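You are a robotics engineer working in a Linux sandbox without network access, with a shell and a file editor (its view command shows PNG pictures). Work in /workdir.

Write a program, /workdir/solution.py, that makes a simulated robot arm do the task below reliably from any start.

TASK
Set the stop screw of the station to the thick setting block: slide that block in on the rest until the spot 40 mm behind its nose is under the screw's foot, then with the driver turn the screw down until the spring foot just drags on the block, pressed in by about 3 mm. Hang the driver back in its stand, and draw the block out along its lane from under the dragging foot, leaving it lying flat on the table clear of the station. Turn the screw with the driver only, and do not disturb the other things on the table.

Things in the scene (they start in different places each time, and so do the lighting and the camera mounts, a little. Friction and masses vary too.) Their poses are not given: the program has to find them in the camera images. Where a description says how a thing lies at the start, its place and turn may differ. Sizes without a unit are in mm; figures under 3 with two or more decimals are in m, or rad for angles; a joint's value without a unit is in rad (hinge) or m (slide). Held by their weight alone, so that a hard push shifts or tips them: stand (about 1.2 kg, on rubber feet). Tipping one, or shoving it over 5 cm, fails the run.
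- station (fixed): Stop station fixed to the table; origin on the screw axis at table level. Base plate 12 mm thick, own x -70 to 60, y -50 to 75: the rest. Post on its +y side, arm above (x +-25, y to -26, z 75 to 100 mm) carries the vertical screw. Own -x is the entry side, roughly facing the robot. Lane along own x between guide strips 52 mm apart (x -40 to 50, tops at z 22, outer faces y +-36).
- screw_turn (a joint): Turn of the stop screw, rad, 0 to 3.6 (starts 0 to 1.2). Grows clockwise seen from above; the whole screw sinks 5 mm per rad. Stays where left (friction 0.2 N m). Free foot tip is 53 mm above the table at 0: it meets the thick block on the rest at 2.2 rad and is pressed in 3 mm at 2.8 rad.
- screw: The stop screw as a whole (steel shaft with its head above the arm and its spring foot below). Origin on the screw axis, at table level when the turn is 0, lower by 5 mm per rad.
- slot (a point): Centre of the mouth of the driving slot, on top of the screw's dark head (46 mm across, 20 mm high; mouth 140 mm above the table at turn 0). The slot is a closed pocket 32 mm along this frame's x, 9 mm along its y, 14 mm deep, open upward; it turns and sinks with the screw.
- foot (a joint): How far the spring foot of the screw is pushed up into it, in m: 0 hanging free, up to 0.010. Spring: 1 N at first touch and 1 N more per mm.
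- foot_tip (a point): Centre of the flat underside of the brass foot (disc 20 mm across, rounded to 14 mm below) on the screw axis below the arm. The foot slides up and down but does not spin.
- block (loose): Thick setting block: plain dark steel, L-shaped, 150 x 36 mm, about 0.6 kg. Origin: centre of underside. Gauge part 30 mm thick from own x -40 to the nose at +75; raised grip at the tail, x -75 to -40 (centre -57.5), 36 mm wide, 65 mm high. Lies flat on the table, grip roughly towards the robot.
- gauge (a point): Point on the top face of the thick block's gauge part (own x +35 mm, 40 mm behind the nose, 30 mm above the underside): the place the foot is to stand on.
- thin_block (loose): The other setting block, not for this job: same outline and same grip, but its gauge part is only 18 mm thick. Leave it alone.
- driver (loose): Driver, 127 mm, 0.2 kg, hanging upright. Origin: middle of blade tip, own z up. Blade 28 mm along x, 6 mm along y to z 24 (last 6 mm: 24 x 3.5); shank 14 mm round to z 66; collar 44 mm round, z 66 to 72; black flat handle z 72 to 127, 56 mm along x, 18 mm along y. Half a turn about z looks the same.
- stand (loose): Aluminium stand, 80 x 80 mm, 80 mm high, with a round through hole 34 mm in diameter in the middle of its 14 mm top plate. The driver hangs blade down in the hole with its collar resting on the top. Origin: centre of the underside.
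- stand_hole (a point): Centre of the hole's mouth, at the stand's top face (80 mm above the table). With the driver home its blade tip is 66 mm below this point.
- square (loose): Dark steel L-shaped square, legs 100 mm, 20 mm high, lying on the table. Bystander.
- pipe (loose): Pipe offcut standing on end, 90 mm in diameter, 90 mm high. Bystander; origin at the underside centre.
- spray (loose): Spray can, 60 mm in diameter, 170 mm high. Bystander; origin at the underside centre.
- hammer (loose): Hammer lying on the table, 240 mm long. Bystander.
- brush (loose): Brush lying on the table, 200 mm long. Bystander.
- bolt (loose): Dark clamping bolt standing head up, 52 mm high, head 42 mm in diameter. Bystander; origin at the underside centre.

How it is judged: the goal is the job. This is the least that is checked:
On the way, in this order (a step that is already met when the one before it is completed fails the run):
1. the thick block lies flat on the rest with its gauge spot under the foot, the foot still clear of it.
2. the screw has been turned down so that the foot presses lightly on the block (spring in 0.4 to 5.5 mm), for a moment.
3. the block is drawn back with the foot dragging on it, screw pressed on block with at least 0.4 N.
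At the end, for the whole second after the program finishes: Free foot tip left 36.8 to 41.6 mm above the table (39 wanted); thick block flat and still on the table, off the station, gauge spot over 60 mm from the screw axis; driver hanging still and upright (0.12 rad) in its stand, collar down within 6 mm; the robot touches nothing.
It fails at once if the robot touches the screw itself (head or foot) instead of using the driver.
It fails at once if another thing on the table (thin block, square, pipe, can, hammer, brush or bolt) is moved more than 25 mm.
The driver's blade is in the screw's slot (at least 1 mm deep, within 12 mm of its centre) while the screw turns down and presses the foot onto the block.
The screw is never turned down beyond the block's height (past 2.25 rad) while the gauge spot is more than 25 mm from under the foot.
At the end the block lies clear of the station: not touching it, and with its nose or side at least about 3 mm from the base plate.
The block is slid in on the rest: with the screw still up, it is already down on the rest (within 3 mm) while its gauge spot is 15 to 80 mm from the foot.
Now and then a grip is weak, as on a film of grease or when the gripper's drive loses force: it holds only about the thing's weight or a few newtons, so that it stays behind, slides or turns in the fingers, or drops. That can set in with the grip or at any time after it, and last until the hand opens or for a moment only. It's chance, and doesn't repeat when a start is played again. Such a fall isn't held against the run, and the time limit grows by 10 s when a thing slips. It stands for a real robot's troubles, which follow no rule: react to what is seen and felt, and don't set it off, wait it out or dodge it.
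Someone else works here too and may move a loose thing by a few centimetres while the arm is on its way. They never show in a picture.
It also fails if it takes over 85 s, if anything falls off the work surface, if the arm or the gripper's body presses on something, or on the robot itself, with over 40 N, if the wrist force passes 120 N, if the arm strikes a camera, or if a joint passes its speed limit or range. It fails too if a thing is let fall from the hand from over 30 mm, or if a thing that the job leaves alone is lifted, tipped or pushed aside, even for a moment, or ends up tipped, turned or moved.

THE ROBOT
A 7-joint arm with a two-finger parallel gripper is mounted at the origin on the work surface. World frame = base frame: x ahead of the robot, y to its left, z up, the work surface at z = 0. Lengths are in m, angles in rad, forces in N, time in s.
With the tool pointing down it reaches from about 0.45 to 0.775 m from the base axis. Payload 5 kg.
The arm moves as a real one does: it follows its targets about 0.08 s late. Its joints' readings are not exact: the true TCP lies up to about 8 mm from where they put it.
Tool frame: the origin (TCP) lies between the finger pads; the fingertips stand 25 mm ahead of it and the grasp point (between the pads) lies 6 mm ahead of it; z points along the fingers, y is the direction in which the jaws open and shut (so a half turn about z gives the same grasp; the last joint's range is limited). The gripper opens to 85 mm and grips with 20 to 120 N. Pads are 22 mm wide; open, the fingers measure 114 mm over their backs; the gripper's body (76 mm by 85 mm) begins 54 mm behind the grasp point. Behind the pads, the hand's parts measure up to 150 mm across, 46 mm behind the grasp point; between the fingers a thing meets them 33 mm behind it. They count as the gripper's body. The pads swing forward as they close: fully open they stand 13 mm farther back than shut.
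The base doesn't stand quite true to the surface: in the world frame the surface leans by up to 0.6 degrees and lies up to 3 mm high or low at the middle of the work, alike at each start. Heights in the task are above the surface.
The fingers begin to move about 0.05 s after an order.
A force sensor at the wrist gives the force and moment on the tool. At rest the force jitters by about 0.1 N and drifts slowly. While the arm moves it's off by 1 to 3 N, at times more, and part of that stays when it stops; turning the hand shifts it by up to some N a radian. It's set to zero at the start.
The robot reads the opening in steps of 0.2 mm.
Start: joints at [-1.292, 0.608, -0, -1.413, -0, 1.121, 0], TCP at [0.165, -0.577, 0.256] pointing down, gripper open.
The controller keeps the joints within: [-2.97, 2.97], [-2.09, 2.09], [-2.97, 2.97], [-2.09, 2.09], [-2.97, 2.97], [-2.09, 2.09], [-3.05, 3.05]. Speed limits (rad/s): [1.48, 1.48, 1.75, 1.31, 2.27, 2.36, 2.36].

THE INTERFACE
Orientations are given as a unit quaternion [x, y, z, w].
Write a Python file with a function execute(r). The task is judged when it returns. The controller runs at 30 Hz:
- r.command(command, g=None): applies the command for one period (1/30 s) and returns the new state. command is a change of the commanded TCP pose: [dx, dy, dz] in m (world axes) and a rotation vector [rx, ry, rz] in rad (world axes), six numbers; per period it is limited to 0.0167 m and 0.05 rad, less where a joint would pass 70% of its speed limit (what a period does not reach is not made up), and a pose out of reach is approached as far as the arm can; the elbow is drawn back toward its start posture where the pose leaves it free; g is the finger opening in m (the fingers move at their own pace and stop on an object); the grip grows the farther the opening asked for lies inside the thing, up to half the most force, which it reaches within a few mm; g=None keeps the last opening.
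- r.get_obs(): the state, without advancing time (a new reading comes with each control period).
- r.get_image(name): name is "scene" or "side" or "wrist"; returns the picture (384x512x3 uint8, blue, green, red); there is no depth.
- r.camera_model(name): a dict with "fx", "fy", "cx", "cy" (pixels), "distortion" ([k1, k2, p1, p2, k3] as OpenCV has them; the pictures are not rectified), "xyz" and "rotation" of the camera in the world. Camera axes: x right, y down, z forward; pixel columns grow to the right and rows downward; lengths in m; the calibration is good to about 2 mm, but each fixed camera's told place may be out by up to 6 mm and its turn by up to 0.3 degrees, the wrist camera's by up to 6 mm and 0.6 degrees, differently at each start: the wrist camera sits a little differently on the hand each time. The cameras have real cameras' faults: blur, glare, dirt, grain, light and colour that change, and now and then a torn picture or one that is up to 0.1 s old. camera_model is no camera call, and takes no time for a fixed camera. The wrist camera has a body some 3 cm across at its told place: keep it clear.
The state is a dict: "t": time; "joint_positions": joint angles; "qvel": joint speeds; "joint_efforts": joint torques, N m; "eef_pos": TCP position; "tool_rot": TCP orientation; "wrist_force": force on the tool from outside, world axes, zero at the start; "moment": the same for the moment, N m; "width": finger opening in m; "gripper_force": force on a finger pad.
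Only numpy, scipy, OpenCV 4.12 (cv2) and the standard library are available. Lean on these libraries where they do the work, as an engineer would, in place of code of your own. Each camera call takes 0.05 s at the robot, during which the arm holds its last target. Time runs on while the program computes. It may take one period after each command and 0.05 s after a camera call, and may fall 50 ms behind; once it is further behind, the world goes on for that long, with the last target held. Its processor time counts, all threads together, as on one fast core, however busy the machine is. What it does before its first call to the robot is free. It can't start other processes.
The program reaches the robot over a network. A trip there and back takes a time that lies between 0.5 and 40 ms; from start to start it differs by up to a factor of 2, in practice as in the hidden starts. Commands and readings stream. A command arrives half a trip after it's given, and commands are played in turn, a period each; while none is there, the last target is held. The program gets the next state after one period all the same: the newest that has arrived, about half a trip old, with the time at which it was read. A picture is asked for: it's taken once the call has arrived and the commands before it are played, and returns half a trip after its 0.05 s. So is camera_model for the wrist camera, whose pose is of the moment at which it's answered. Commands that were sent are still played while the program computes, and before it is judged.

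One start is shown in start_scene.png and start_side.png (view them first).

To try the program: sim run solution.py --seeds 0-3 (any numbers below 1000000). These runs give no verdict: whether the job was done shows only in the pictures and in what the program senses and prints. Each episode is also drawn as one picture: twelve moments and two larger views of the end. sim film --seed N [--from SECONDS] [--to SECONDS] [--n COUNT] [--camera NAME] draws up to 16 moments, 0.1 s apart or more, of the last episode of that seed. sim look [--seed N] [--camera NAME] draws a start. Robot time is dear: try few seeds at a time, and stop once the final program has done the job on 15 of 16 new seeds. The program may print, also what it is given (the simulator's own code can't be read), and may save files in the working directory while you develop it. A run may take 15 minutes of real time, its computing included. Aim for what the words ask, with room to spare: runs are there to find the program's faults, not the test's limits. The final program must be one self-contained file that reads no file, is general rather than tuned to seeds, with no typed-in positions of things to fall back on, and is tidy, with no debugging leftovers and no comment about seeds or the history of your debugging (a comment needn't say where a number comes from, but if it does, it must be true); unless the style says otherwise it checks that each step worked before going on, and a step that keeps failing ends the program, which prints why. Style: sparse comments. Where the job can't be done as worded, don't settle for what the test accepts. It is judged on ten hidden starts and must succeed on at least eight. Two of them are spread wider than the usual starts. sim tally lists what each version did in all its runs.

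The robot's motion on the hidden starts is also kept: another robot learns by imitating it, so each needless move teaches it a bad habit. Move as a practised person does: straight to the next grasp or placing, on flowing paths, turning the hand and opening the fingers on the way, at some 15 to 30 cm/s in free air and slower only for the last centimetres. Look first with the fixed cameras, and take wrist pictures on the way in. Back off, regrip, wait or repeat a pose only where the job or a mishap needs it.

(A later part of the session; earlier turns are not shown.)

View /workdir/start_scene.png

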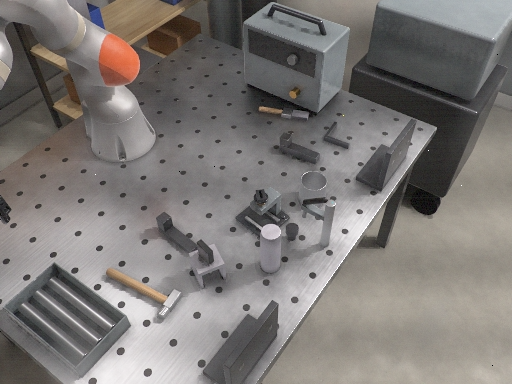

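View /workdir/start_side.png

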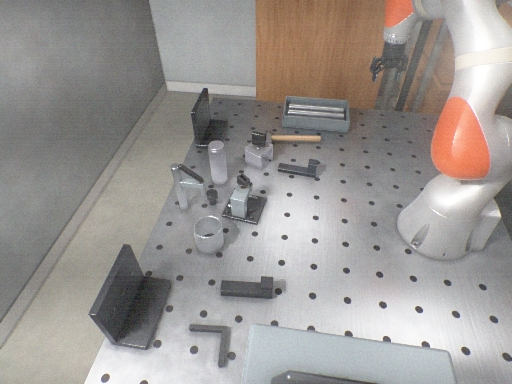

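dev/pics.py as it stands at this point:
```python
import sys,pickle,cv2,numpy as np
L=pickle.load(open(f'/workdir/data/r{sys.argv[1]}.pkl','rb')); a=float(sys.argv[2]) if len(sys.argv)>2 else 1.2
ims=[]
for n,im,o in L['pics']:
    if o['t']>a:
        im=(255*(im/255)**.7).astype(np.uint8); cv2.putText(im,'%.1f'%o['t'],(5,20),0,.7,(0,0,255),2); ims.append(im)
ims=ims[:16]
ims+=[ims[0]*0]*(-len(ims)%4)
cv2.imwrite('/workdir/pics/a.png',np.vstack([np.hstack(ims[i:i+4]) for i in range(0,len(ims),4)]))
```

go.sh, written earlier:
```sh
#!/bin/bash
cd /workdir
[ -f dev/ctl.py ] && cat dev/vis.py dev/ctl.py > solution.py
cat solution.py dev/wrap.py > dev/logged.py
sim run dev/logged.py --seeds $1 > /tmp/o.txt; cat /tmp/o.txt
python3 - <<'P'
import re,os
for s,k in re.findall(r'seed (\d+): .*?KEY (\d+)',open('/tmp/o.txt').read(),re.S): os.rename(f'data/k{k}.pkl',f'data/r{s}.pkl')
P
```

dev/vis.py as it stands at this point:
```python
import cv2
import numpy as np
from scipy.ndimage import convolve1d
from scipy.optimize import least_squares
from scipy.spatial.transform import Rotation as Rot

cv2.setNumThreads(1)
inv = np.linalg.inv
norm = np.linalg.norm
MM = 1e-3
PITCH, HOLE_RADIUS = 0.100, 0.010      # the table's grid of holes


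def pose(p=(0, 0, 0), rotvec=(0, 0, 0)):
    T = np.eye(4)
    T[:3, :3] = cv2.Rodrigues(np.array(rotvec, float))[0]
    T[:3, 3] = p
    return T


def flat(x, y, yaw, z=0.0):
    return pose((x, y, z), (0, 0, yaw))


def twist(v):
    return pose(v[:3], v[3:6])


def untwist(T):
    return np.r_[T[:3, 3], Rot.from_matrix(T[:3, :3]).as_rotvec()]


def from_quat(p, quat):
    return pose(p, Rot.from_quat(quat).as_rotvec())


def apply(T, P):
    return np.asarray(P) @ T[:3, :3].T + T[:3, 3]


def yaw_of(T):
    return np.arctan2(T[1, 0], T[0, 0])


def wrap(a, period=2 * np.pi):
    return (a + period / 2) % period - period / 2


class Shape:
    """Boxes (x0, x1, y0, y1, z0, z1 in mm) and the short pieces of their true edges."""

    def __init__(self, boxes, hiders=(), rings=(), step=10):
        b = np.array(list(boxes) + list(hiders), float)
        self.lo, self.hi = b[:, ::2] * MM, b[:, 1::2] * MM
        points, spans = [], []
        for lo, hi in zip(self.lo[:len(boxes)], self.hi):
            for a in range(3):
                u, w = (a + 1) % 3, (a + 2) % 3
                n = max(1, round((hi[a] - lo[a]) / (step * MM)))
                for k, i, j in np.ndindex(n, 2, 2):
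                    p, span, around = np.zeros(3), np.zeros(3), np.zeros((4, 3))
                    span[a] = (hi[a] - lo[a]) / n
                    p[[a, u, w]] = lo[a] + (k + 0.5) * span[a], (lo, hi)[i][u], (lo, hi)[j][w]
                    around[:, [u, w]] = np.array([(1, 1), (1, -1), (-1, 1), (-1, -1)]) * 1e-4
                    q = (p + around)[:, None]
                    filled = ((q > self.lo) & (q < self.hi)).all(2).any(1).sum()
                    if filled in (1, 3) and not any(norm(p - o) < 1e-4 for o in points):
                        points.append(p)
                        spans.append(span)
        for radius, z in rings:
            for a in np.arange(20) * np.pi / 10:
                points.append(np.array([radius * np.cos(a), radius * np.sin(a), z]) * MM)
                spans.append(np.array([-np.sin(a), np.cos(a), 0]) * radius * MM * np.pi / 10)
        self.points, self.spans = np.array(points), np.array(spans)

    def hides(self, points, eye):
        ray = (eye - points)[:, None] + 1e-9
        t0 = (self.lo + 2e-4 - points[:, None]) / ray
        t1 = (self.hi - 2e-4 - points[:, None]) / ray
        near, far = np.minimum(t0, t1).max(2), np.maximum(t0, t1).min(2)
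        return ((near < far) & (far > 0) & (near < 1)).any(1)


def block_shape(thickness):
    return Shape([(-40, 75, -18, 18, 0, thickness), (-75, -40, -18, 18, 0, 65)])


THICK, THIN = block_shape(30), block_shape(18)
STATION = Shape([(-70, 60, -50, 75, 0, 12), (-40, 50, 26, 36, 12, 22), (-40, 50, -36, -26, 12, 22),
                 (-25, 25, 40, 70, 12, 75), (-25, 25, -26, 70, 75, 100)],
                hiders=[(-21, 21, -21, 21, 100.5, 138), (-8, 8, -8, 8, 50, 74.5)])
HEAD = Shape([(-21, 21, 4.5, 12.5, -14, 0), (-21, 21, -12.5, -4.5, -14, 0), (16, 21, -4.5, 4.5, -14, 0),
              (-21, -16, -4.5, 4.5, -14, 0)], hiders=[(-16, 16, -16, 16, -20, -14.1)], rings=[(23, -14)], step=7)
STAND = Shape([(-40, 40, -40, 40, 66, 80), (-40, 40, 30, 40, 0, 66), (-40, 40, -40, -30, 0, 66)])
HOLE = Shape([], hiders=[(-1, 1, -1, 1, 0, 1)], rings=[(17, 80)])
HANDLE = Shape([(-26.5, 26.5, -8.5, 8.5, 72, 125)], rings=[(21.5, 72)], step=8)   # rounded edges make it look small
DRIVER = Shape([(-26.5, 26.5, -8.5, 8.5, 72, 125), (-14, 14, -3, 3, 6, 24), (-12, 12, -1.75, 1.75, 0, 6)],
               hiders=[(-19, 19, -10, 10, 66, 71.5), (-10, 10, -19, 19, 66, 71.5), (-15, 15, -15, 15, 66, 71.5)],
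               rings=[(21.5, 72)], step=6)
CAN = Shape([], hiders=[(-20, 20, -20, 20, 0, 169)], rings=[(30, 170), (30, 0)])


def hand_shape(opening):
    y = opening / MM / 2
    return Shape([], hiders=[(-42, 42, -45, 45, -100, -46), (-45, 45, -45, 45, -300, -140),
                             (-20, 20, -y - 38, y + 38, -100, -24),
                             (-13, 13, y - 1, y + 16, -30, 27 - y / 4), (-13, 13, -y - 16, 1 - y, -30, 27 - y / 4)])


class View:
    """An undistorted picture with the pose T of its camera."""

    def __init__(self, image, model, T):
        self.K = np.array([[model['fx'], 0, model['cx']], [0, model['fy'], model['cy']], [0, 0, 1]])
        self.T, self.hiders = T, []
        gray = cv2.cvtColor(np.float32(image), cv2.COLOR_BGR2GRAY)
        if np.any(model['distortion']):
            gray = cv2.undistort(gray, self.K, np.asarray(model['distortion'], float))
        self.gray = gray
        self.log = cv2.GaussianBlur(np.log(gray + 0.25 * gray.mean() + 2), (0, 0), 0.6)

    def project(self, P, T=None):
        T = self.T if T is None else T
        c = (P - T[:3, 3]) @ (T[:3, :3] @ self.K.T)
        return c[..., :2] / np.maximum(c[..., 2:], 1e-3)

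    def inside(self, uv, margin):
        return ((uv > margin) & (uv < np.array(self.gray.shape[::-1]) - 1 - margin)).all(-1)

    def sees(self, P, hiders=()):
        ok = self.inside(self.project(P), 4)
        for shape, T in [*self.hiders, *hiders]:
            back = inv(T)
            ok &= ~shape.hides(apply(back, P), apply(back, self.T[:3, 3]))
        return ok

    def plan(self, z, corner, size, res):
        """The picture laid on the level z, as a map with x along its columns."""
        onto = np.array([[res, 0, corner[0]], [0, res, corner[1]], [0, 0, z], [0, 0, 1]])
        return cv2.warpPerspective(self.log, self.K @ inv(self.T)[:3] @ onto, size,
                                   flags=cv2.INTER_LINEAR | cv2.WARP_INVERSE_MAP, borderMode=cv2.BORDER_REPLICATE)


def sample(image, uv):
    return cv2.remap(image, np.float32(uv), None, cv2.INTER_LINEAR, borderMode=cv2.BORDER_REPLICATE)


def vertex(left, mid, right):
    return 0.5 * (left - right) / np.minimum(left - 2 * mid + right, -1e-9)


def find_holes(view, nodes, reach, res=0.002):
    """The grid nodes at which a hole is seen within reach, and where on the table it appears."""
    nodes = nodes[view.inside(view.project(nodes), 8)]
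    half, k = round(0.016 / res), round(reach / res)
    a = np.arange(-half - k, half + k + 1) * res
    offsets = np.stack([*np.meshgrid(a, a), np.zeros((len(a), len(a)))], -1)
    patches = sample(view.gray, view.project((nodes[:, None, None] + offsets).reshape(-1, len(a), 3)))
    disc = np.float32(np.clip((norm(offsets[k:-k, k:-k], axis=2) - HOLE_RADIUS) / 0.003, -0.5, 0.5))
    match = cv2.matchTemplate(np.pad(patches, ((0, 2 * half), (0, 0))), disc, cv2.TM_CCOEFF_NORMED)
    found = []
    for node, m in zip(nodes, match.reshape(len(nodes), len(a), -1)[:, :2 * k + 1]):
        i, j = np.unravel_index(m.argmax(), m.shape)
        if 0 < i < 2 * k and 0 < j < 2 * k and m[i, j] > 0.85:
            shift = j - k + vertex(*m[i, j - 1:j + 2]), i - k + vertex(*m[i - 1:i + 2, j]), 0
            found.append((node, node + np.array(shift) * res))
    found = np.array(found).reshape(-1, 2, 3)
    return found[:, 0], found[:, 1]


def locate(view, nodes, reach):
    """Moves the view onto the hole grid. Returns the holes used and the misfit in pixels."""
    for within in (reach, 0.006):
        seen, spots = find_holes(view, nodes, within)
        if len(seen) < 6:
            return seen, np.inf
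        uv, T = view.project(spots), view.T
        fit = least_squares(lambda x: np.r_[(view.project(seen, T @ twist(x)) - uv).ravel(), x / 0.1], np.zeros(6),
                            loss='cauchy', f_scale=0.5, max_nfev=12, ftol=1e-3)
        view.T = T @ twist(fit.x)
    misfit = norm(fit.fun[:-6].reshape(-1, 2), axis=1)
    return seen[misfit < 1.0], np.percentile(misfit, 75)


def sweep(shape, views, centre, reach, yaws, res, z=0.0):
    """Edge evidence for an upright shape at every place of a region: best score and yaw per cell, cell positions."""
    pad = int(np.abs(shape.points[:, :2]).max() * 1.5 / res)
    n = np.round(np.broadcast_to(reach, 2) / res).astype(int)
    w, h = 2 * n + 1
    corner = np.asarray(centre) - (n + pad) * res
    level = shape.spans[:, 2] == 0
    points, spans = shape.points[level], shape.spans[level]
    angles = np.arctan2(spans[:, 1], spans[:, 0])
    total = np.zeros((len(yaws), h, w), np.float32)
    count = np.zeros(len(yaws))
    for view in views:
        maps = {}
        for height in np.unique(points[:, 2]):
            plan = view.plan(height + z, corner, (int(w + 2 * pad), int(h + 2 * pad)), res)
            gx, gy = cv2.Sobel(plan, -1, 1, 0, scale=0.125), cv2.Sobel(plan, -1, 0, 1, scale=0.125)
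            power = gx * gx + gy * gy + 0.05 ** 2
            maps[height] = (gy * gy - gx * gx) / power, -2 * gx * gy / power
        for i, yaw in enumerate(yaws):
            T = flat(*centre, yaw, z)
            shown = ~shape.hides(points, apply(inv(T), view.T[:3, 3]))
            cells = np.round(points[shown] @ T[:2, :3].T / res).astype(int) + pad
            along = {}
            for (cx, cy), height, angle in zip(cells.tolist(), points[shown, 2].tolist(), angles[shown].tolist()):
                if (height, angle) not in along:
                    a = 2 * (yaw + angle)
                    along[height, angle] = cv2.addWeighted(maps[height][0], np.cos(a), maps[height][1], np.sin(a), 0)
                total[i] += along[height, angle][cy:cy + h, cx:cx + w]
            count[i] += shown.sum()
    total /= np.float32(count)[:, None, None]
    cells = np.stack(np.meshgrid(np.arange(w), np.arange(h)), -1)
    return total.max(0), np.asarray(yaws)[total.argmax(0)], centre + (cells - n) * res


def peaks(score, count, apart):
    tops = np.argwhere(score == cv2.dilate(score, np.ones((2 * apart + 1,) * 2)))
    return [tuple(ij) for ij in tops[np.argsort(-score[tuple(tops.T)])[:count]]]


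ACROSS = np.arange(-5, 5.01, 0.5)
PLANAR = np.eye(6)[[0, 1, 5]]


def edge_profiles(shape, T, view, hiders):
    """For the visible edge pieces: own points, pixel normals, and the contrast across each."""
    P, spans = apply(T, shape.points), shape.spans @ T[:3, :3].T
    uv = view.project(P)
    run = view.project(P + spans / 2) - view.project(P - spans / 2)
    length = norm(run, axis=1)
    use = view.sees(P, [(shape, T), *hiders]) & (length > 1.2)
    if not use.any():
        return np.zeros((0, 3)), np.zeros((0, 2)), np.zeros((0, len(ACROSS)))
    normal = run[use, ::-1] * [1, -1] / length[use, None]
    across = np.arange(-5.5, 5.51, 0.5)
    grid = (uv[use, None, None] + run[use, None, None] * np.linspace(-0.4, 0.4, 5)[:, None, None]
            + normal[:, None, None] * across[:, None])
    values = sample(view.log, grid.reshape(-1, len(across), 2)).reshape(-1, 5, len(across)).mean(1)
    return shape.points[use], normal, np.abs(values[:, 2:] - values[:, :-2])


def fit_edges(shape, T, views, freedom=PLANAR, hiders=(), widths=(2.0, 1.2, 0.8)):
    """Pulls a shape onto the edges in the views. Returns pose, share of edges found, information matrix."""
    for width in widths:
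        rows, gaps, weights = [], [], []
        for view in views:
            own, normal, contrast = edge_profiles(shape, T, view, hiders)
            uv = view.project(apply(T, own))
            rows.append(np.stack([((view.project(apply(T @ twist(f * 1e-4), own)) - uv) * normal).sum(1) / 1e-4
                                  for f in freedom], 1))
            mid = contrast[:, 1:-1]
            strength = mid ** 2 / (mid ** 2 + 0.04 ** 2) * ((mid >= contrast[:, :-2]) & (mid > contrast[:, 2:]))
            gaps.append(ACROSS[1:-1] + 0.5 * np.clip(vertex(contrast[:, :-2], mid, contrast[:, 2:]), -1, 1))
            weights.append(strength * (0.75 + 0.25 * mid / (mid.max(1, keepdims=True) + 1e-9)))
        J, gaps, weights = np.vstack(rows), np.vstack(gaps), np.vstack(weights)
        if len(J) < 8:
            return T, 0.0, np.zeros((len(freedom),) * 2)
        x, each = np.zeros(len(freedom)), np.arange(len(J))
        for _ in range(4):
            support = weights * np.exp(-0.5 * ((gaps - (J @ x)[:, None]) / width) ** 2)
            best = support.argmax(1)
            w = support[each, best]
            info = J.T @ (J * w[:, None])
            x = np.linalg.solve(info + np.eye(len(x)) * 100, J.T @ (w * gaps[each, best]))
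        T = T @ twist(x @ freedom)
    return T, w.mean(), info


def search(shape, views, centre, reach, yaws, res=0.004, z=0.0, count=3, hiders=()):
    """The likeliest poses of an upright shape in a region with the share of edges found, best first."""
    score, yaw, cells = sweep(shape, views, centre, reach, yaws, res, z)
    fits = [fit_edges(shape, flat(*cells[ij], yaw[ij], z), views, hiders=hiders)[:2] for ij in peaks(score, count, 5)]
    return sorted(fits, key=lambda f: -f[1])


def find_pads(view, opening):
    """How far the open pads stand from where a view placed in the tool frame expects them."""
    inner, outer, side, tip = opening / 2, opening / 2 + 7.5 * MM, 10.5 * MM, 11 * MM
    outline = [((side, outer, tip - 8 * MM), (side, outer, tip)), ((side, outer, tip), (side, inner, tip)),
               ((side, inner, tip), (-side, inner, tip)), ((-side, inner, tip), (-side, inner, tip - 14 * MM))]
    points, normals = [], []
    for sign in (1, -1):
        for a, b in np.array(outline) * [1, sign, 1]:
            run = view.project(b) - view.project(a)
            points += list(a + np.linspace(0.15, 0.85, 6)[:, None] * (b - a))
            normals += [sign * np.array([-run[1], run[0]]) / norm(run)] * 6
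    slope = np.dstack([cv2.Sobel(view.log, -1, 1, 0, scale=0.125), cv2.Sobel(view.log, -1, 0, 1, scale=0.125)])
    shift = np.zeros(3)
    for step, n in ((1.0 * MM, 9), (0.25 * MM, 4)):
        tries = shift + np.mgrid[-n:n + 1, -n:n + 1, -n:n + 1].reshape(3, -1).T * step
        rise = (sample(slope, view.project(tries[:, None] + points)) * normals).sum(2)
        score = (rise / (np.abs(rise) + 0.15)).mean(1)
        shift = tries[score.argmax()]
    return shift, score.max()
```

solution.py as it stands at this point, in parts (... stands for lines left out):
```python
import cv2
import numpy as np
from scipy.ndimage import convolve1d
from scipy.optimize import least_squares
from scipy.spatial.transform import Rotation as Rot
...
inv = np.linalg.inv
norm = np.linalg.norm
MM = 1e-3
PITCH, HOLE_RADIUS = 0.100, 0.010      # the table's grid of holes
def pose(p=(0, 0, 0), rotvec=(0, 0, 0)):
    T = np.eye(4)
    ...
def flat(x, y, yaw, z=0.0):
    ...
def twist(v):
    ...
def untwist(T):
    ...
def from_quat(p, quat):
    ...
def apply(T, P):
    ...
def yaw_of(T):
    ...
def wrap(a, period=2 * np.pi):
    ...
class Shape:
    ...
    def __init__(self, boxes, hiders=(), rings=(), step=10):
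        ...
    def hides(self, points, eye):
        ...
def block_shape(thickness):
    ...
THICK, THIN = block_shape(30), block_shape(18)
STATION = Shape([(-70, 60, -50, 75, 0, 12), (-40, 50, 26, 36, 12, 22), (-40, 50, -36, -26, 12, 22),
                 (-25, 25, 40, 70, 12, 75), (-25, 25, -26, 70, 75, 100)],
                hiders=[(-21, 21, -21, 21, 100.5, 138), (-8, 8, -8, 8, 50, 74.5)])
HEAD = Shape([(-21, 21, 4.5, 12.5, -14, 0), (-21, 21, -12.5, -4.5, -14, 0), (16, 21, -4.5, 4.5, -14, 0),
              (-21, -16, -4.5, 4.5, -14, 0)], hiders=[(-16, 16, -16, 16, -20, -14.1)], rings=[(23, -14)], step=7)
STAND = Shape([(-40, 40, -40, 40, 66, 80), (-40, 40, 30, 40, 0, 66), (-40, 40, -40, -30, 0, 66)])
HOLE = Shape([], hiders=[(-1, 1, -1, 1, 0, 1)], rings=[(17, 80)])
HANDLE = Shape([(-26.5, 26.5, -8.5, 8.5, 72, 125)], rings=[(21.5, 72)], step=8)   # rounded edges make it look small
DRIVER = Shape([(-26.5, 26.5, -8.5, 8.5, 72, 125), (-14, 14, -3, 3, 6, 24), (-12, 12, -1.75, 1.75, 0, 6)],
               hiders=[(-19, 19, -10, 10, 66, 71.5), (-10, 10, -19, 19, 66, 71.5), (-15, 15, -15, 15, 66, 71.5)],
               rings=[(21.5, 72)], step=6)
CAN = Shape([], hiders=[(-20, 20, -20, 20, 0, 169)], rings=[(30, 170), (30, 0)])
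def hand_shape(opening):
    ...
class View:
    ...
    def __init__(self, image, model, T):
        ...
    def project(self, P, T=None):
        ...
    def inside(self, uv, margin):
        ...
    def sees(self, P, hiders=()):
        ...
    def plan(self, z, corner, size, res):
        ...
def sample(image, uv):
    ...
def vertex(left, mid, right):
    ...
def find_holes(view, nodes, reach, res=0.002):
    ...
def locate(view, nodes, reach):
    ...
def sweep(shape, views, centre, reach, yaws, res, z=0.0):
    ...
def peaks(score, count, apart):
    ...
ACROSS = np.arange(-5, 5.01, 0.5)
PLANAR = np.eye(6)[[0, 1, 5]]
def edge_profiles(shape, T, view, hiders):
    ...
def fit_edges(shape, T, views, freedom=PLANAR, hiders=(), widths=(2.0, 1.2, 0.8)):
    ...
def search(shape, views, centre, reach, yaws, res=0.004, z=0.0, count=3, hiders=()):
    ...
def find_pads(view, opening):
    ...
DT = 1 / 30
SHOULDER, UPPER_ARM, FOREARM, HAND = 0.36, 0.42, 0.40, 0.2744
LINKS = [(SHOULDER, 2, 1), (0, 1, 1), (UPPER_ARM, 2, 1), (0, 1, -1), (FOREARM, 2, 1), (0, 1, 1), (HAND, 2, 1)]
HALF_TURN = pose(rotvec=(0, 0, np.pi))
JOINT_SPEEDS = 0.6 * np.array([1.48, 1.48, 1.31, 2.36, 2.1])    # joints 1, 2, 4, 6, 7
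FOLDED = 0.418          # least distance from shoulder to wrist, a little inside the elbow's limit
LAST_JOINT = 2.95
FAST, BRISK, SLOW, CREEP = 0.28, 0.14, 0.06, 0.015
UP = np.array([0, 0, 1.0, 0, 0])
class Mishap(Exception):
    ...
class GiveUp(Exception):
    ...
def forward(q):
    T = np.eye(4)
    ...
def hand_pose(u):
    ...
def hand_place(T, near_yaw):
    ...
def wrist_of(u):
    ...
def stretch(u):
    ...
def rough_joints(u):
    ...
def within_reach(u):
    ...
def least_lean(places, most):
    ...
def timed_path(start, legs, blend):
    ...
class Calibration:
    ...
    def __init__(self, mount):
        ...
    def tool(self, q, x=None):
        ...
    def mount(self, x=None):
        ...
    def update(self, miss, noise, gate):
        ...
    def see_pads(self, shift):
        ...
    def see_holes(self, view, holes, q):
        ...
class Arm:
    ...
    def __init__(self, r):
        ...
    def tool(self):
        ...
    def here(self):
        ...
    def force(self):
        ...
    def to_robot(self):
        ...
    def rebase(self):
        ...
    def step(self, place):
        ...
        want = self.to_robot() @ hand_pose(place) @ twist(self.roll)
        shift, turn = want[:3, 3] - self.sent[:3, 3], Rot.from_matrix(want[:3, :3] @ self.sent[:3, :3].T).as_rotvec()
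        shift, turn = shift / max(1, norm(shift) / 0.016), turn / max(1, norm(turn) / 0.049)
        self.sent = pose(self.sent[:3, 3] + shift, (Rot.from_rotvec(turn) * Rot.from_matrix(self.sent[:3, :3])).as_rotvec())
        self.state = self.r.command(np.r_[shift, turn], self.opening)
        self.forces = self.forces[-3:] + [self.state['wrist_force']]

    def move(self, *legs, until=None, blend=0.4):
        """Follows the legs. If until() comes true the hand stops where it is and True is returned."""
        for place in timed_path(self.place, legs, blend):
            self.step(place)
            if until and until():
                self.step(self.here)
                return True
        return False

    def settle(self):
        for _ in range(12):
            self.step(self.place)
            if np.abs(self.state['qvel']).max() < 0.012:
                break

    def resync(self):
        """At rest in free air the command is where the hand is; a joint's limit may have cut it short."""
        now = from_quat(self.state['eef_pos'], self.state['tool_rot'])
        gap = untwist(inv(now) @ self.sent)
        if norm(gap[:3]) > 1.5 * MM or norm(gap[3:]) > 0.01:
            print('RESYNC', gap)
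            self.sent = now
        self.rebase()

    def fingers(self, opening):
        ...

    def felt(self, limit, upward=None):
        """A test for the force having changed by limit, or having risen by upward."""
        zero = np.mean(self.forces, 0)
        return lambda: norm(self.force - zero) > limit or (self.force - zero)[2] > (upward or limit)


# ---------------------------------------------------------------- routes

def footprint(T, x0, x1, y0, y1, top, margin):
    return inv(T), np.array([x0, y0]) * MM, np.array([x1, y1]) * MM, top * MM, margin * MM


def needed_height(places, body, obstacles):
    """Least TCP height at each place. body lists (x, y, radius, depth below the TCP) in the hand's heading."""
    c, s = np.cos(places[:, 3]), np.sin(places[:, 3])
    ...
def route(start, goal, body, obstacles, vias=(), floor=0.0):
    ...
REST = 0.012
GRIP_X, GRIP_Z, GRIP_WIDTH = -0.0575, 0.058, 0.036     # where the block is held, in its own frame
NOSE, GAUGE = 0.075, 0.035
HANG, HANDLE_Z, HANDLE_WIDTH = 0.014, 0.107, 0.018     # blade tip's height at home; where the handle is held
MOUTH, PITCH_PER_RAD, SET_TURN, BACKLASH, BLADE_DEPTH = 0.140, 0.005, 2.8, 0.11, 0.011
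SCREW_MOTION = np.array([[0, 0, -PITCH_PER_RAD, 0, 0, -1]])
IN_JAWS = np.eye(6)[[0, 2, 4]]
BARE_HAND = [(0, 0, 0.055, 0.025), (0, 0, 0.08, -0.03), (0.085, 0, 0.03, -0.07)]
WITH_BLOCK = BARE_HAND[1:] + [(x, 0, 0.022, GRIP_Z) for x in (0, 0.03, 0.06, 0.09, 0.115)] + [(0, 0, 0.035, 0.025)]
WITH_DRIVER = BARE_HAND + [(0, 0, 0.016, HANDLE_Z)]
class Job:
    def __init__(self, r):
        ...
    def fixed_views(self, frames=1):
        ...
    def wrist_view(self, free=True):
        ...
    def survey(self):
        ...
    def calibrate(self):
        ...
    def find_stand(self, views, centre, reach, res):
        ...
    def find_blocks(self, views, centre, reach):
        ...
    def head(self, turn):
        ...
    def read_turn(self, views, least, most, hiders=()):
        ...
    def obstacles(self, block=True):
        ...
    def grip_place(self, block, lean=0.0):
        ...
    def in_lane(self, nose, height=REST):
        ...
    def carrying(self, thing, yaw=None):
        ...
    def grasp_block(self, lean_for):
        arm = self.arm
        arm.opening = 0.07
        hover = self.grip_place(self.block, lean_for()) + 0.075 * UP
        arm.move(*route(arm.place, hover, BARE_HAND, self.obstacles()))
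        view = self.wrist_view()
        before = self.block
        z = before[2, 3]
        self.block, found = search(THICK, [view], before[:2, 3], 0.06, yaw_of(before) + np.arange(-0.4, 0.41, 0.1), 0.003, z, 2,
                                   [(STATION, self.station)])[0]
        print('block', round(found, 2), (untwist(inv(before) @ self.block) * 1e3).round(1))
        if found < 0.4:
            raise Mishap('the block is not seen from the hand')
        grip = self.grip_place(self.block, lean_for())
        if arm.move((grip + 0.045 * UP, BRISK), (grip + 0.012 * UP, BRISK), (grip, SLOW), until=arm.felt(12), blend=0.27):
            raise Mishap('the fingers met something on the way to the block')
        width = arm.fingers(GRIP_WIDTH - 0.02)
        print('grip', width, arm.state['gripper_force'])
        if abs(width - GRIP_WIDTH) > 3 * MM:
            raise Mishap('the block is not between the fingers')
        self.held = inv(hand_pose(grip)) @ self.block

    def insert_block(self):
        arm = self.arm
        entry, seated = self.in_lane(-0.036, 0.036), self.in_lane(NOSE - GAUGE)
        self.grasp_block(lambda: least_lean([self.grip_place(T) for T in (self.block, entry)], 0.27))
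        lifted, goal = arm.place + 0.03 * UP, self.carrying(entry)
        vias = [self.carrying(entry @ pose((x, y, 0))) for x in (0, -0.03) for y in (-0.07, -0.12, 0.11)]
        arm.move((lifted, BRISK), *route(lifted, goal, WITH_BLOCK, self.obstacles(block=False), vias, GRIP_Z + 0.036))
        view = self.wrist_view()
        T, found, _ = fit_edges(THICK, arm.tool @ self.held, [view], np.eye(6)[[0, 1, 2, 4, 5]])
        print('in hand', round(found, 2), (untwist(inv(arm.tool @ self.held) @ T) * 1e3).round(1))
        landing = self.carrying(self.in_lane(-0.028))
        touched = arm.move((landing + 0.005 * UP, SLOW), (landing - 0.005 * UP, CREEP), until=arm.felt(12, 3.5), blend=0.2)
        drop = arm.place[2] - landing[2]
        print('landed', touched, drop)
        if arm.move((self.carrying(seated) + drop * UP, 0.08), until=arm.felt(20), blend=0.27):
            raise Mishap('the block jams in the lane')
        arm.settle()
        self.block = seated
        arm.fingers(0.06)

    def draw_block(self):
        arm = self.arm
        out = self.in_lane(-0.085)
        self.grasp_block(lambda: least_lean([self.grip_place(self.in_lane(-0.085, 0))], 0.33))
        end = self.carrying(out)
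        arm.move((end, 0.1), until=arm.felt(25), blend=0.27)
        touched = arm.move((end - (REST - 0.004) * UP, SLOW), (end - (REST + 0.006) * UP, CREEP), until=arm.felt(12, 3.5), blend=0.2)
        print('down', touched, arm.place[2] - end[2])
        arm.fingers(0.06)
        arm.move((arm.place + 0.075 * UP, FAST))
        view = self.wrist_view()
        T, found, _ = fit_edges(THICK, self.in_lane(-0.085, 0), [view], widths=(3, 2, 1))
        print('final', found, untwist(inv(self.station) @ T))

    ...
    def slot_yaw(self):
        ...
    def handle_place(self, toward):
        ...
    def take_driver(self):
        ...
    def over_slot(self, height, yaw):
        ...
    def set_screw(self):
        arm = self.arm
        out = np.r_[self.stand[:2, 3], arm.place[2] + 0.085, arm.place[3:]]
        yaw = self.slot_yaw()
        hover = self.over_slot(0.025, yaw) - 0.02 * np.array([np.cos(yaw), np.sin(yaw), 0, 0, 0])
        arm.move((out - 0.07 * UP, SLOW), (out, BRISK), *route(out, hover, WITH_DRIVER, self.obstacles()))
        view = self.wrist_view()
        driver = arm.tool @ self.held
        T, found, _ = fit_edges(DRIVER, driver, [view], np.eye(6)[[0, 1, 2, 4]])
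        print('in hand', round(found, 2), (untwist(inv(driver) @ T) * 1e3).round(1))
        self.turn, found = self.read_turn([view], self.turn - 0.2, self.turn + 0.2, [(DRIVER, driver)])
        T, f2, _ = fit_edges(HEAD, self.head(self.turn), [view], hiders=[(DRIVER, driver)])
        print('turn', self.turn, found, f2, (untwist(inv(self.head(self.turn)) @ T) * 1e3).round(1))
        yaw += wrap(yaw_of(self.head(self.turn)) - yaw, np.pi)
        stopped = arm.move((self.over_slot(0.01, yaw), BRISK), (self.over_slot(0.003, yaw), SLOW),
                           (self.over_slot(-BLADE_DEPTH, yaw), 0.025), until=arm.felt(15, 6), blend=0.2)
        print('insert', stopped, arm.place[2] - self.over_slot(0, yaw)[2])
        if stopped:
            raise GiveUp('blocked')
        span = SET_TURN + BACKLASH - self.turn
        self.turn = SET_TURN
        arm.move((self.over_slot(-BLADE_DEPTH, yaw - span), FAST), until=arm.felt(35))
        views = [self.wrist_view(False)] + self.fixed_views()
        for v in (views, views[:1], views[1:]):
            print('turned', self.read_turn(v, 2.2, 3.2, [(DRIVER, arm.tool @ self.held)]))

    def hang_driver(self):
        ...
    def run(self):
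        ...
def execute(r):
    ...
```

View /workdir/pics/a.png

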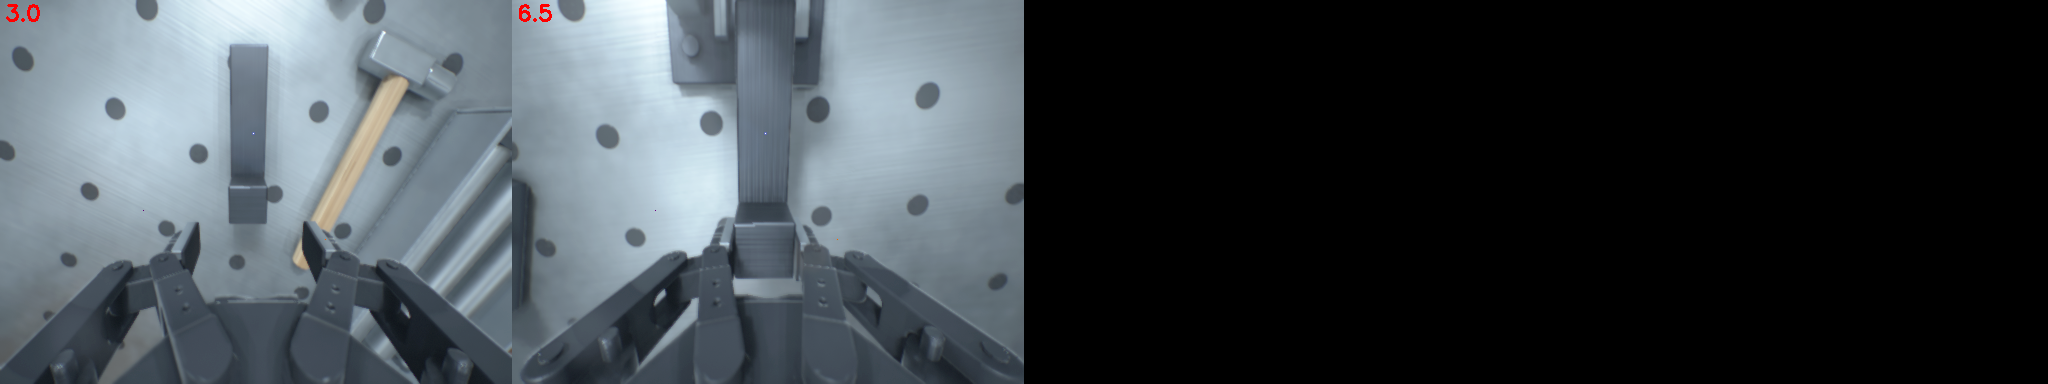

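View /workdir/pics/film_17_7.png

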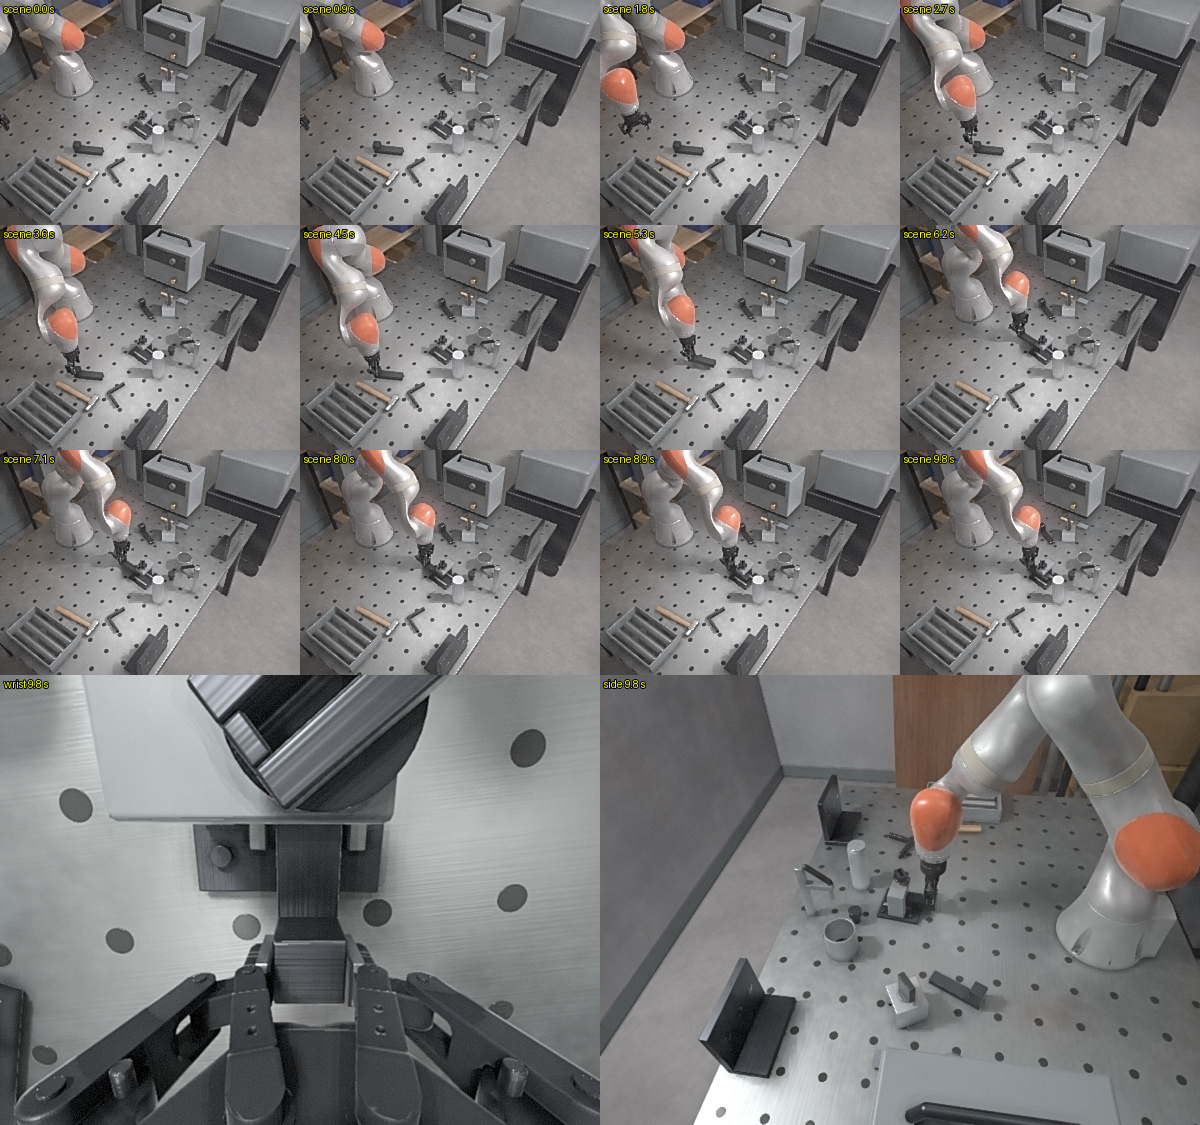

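```bash
cd /workdir/dev; python3 - <<'E'
s=open('ctl.py').read()
a=s.index("    def move(self"); b=s.index("    def resync")
s=s[:a]+'''    def move(self, *legs, until=None, give=None, blend=0.4):
        """Follows the legs, yielding by give() each period. If until() comes true the hand stops and True is returned."""
        aside = np.zeros(5)
        for place in timed_path(self.place, legs, blend):
            if give:
                aside[:3] += give()
            self.step(place + aside)
            if until and until():
                self.step(self.here)
                return True
        return False

    def settle(self):
        for _ in range(8):
            before = self.tool
            self.step(self.place)
            if norm(untwist(inv(before) @ self.tool) * [1, 1, 1, 0.3, 0.3, 0.3]) < 0.15 * MM:
                break

'''+s[b:]
s=s.replace('''        landing = self.carrying(self.in_lane(-0.028))
''','''        landing, hanging = self.carrying(self.in_lane(-0.028)), arm.force
''')
s=s.replace("until=arm.felt(20), blend=0.27)","until=arm.felt(25), give=arm.gliding(hanging[2] + 4), blend=0.27)")
s=s.replace('''

# ---------------------------------------------------------------- routes''','''
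    def gliding(self, support):
        """Yields up and down so that the vertical force stays at support."""
        return lambda: (0, 0, np.clip(self.force[2] - support, -3, 20) * 0.008 * MM)

    def centring(self):
        """Yields to forces beyond the sensor's drift."""
        zero = np.mean(self.forces, 0)
        return lambda: (self.force - zero - np.clip(self.force - zero, -4, 4)) * 0.01 * MM


# ---------------------------------------------------------------- routes''')
s=s.replace("FAST), until=arm.felt(35))","FAST), until=arm.felt(35), give=arm.centring())")
s=s.replace("        arm.move((end, 0.1), until=arm.felt(25), blend=0.27)","        arm.move((end, 0.1), until=arm.felt(25), give=arm.gliding(self.empty[2] - 2), blend=0.27)")
s=s.replace("        width = arm.fingers(GRIP_WIDTH - 0.02)","        self.empty = arm.force\n        width = arm.fingers(GRIP_WIDTH - 0.02)")
open('ctl.py','w').write(s)
s=open('vis.py').read()
s=s.replace("if len(seen) < 6:","if len(seen) < 5:")
open('vis.py','w').write(s)
E
./go.sh 7; python3 pics.py 7
```

View /workdir/pics/a.png

```text
seed 7: ran (31.45 s, 0.47 s of it while the program computed)
  peaks (forces smoothed over 0.04 s; joint_speed as a share of its limit): {'wrist_N': 69.3, 'joint_speed': 0.51}
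  printed:
      0.0 == survey 0.0
      0.5 stand 1.29 [0.5273 0.3155 0.     0.     0.     0.4942] [-0.0002 -0.0004  0.014   0.      0.      1.7364]
      0.7 blocks [np.float64(1.41), np.float64(1.04), np.float64(1.02)] [ 0.4436 -0.335   0.      0.      0.      0.4727]
      0.7 survey 0.6462830004493743 0.9294112919283892
      0.7 == calibrate 0.0
      0.8 pads [-0.0003 -0.0018 -0.002 ] 0.6309794676709918 19 0.14440705610758242
      0.8 == insert_block 0.0
      2.8   pic 9 0.27 True [ 0.2 -0.2 -0.  -0.7 -0.6 -0.4]
      2.8 block 0.69 [-2.2 -0.2  0.   0.   0.   0.5]
      4.1 grip 0.035237 61.35125756263733
      6.2   pic 7 0.22 True [-0.7  0.4  0.1  1.8  2.4 -0.6]
      6.2 in hand 0.69 [ -0.7   0.4  -6.1  -0.1 -14.   -1.3]
      7.1 landed True -5.9568535252602084e-05
      8.5 == take_driver 8.53
     11.1   pic 17 0.25 True [ 0.2  0.3  0.1  0.9 -0.5  0.3]
     11.1 stand 1.29 [0.5278 0.3154 0.     0.     0.     0.4988] [-0.0004  0.0008  0.014   0.      0.      1.7736]
     12.5 grip 0.017367999999999998 57.7117395401001
     12.5 == set_screw 12.49
     15.3   pic 25 0.19 True [ 0.4 -0.2 -0.1 -0.1 -0.4 -0.4]
     15.3 in hand 0.69 [-1.5  0.2 -5.6 -0.  -3.7 -0. ]
     15.3 turn 0.8847948270939043 0.6806440445020899 0.7219524278850546 [-0.5  0.5  0.   0.   0.  -9.5]
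     16.3 insert False -0.01100000000000001
     18.6   pic 15 0.22 True [ 0.1  0.5 -0.2  1.5 -0.2 -0.3]
     18.7 turned (np.float64(2.7998920603351407), np.float64(0.6353323436752566))
     18.7 turned (np.float64(2.7972546943990593), np.float64(0.7017704518518962))
     18.7 turned (np.float64(2.787734385797663), np.float64(0.623529594071063))
     18.7 == hang_driver 18.57
     21.2   pic 22 0.25 True [-0.2  0.3  0.1  1.2  0.7 -0.4]
     21.2 stand 0.63 [-0.5  0.3  0.   0.   0.   5.9]
     22.7 hung True 5.152541950319278e-05
     23.6 == draw_block 23.6
     25.5   pic 13 0.32 True [-0.   0.2 -0.1  0.4  0.2 -0.1]
     25.5 block 0.58 [-0.4  0.2  0.   0.   0.  -2.9]
     26.9 grip 0.035237 59.16180431842804
     29.0 down True -0.01199928875355482
     30.1   pic 15 0.31 True [-0.1 -0.5 -0.  -1.4  0.3 -0.4]
     30.1 final 0.694079247353935 [-0.159   0.0001  0.      0.      0.      0.0003]
    KEY 1224377
seed 7 drawn, picture: /workdir/pics/film_18_7.png
1 run
```

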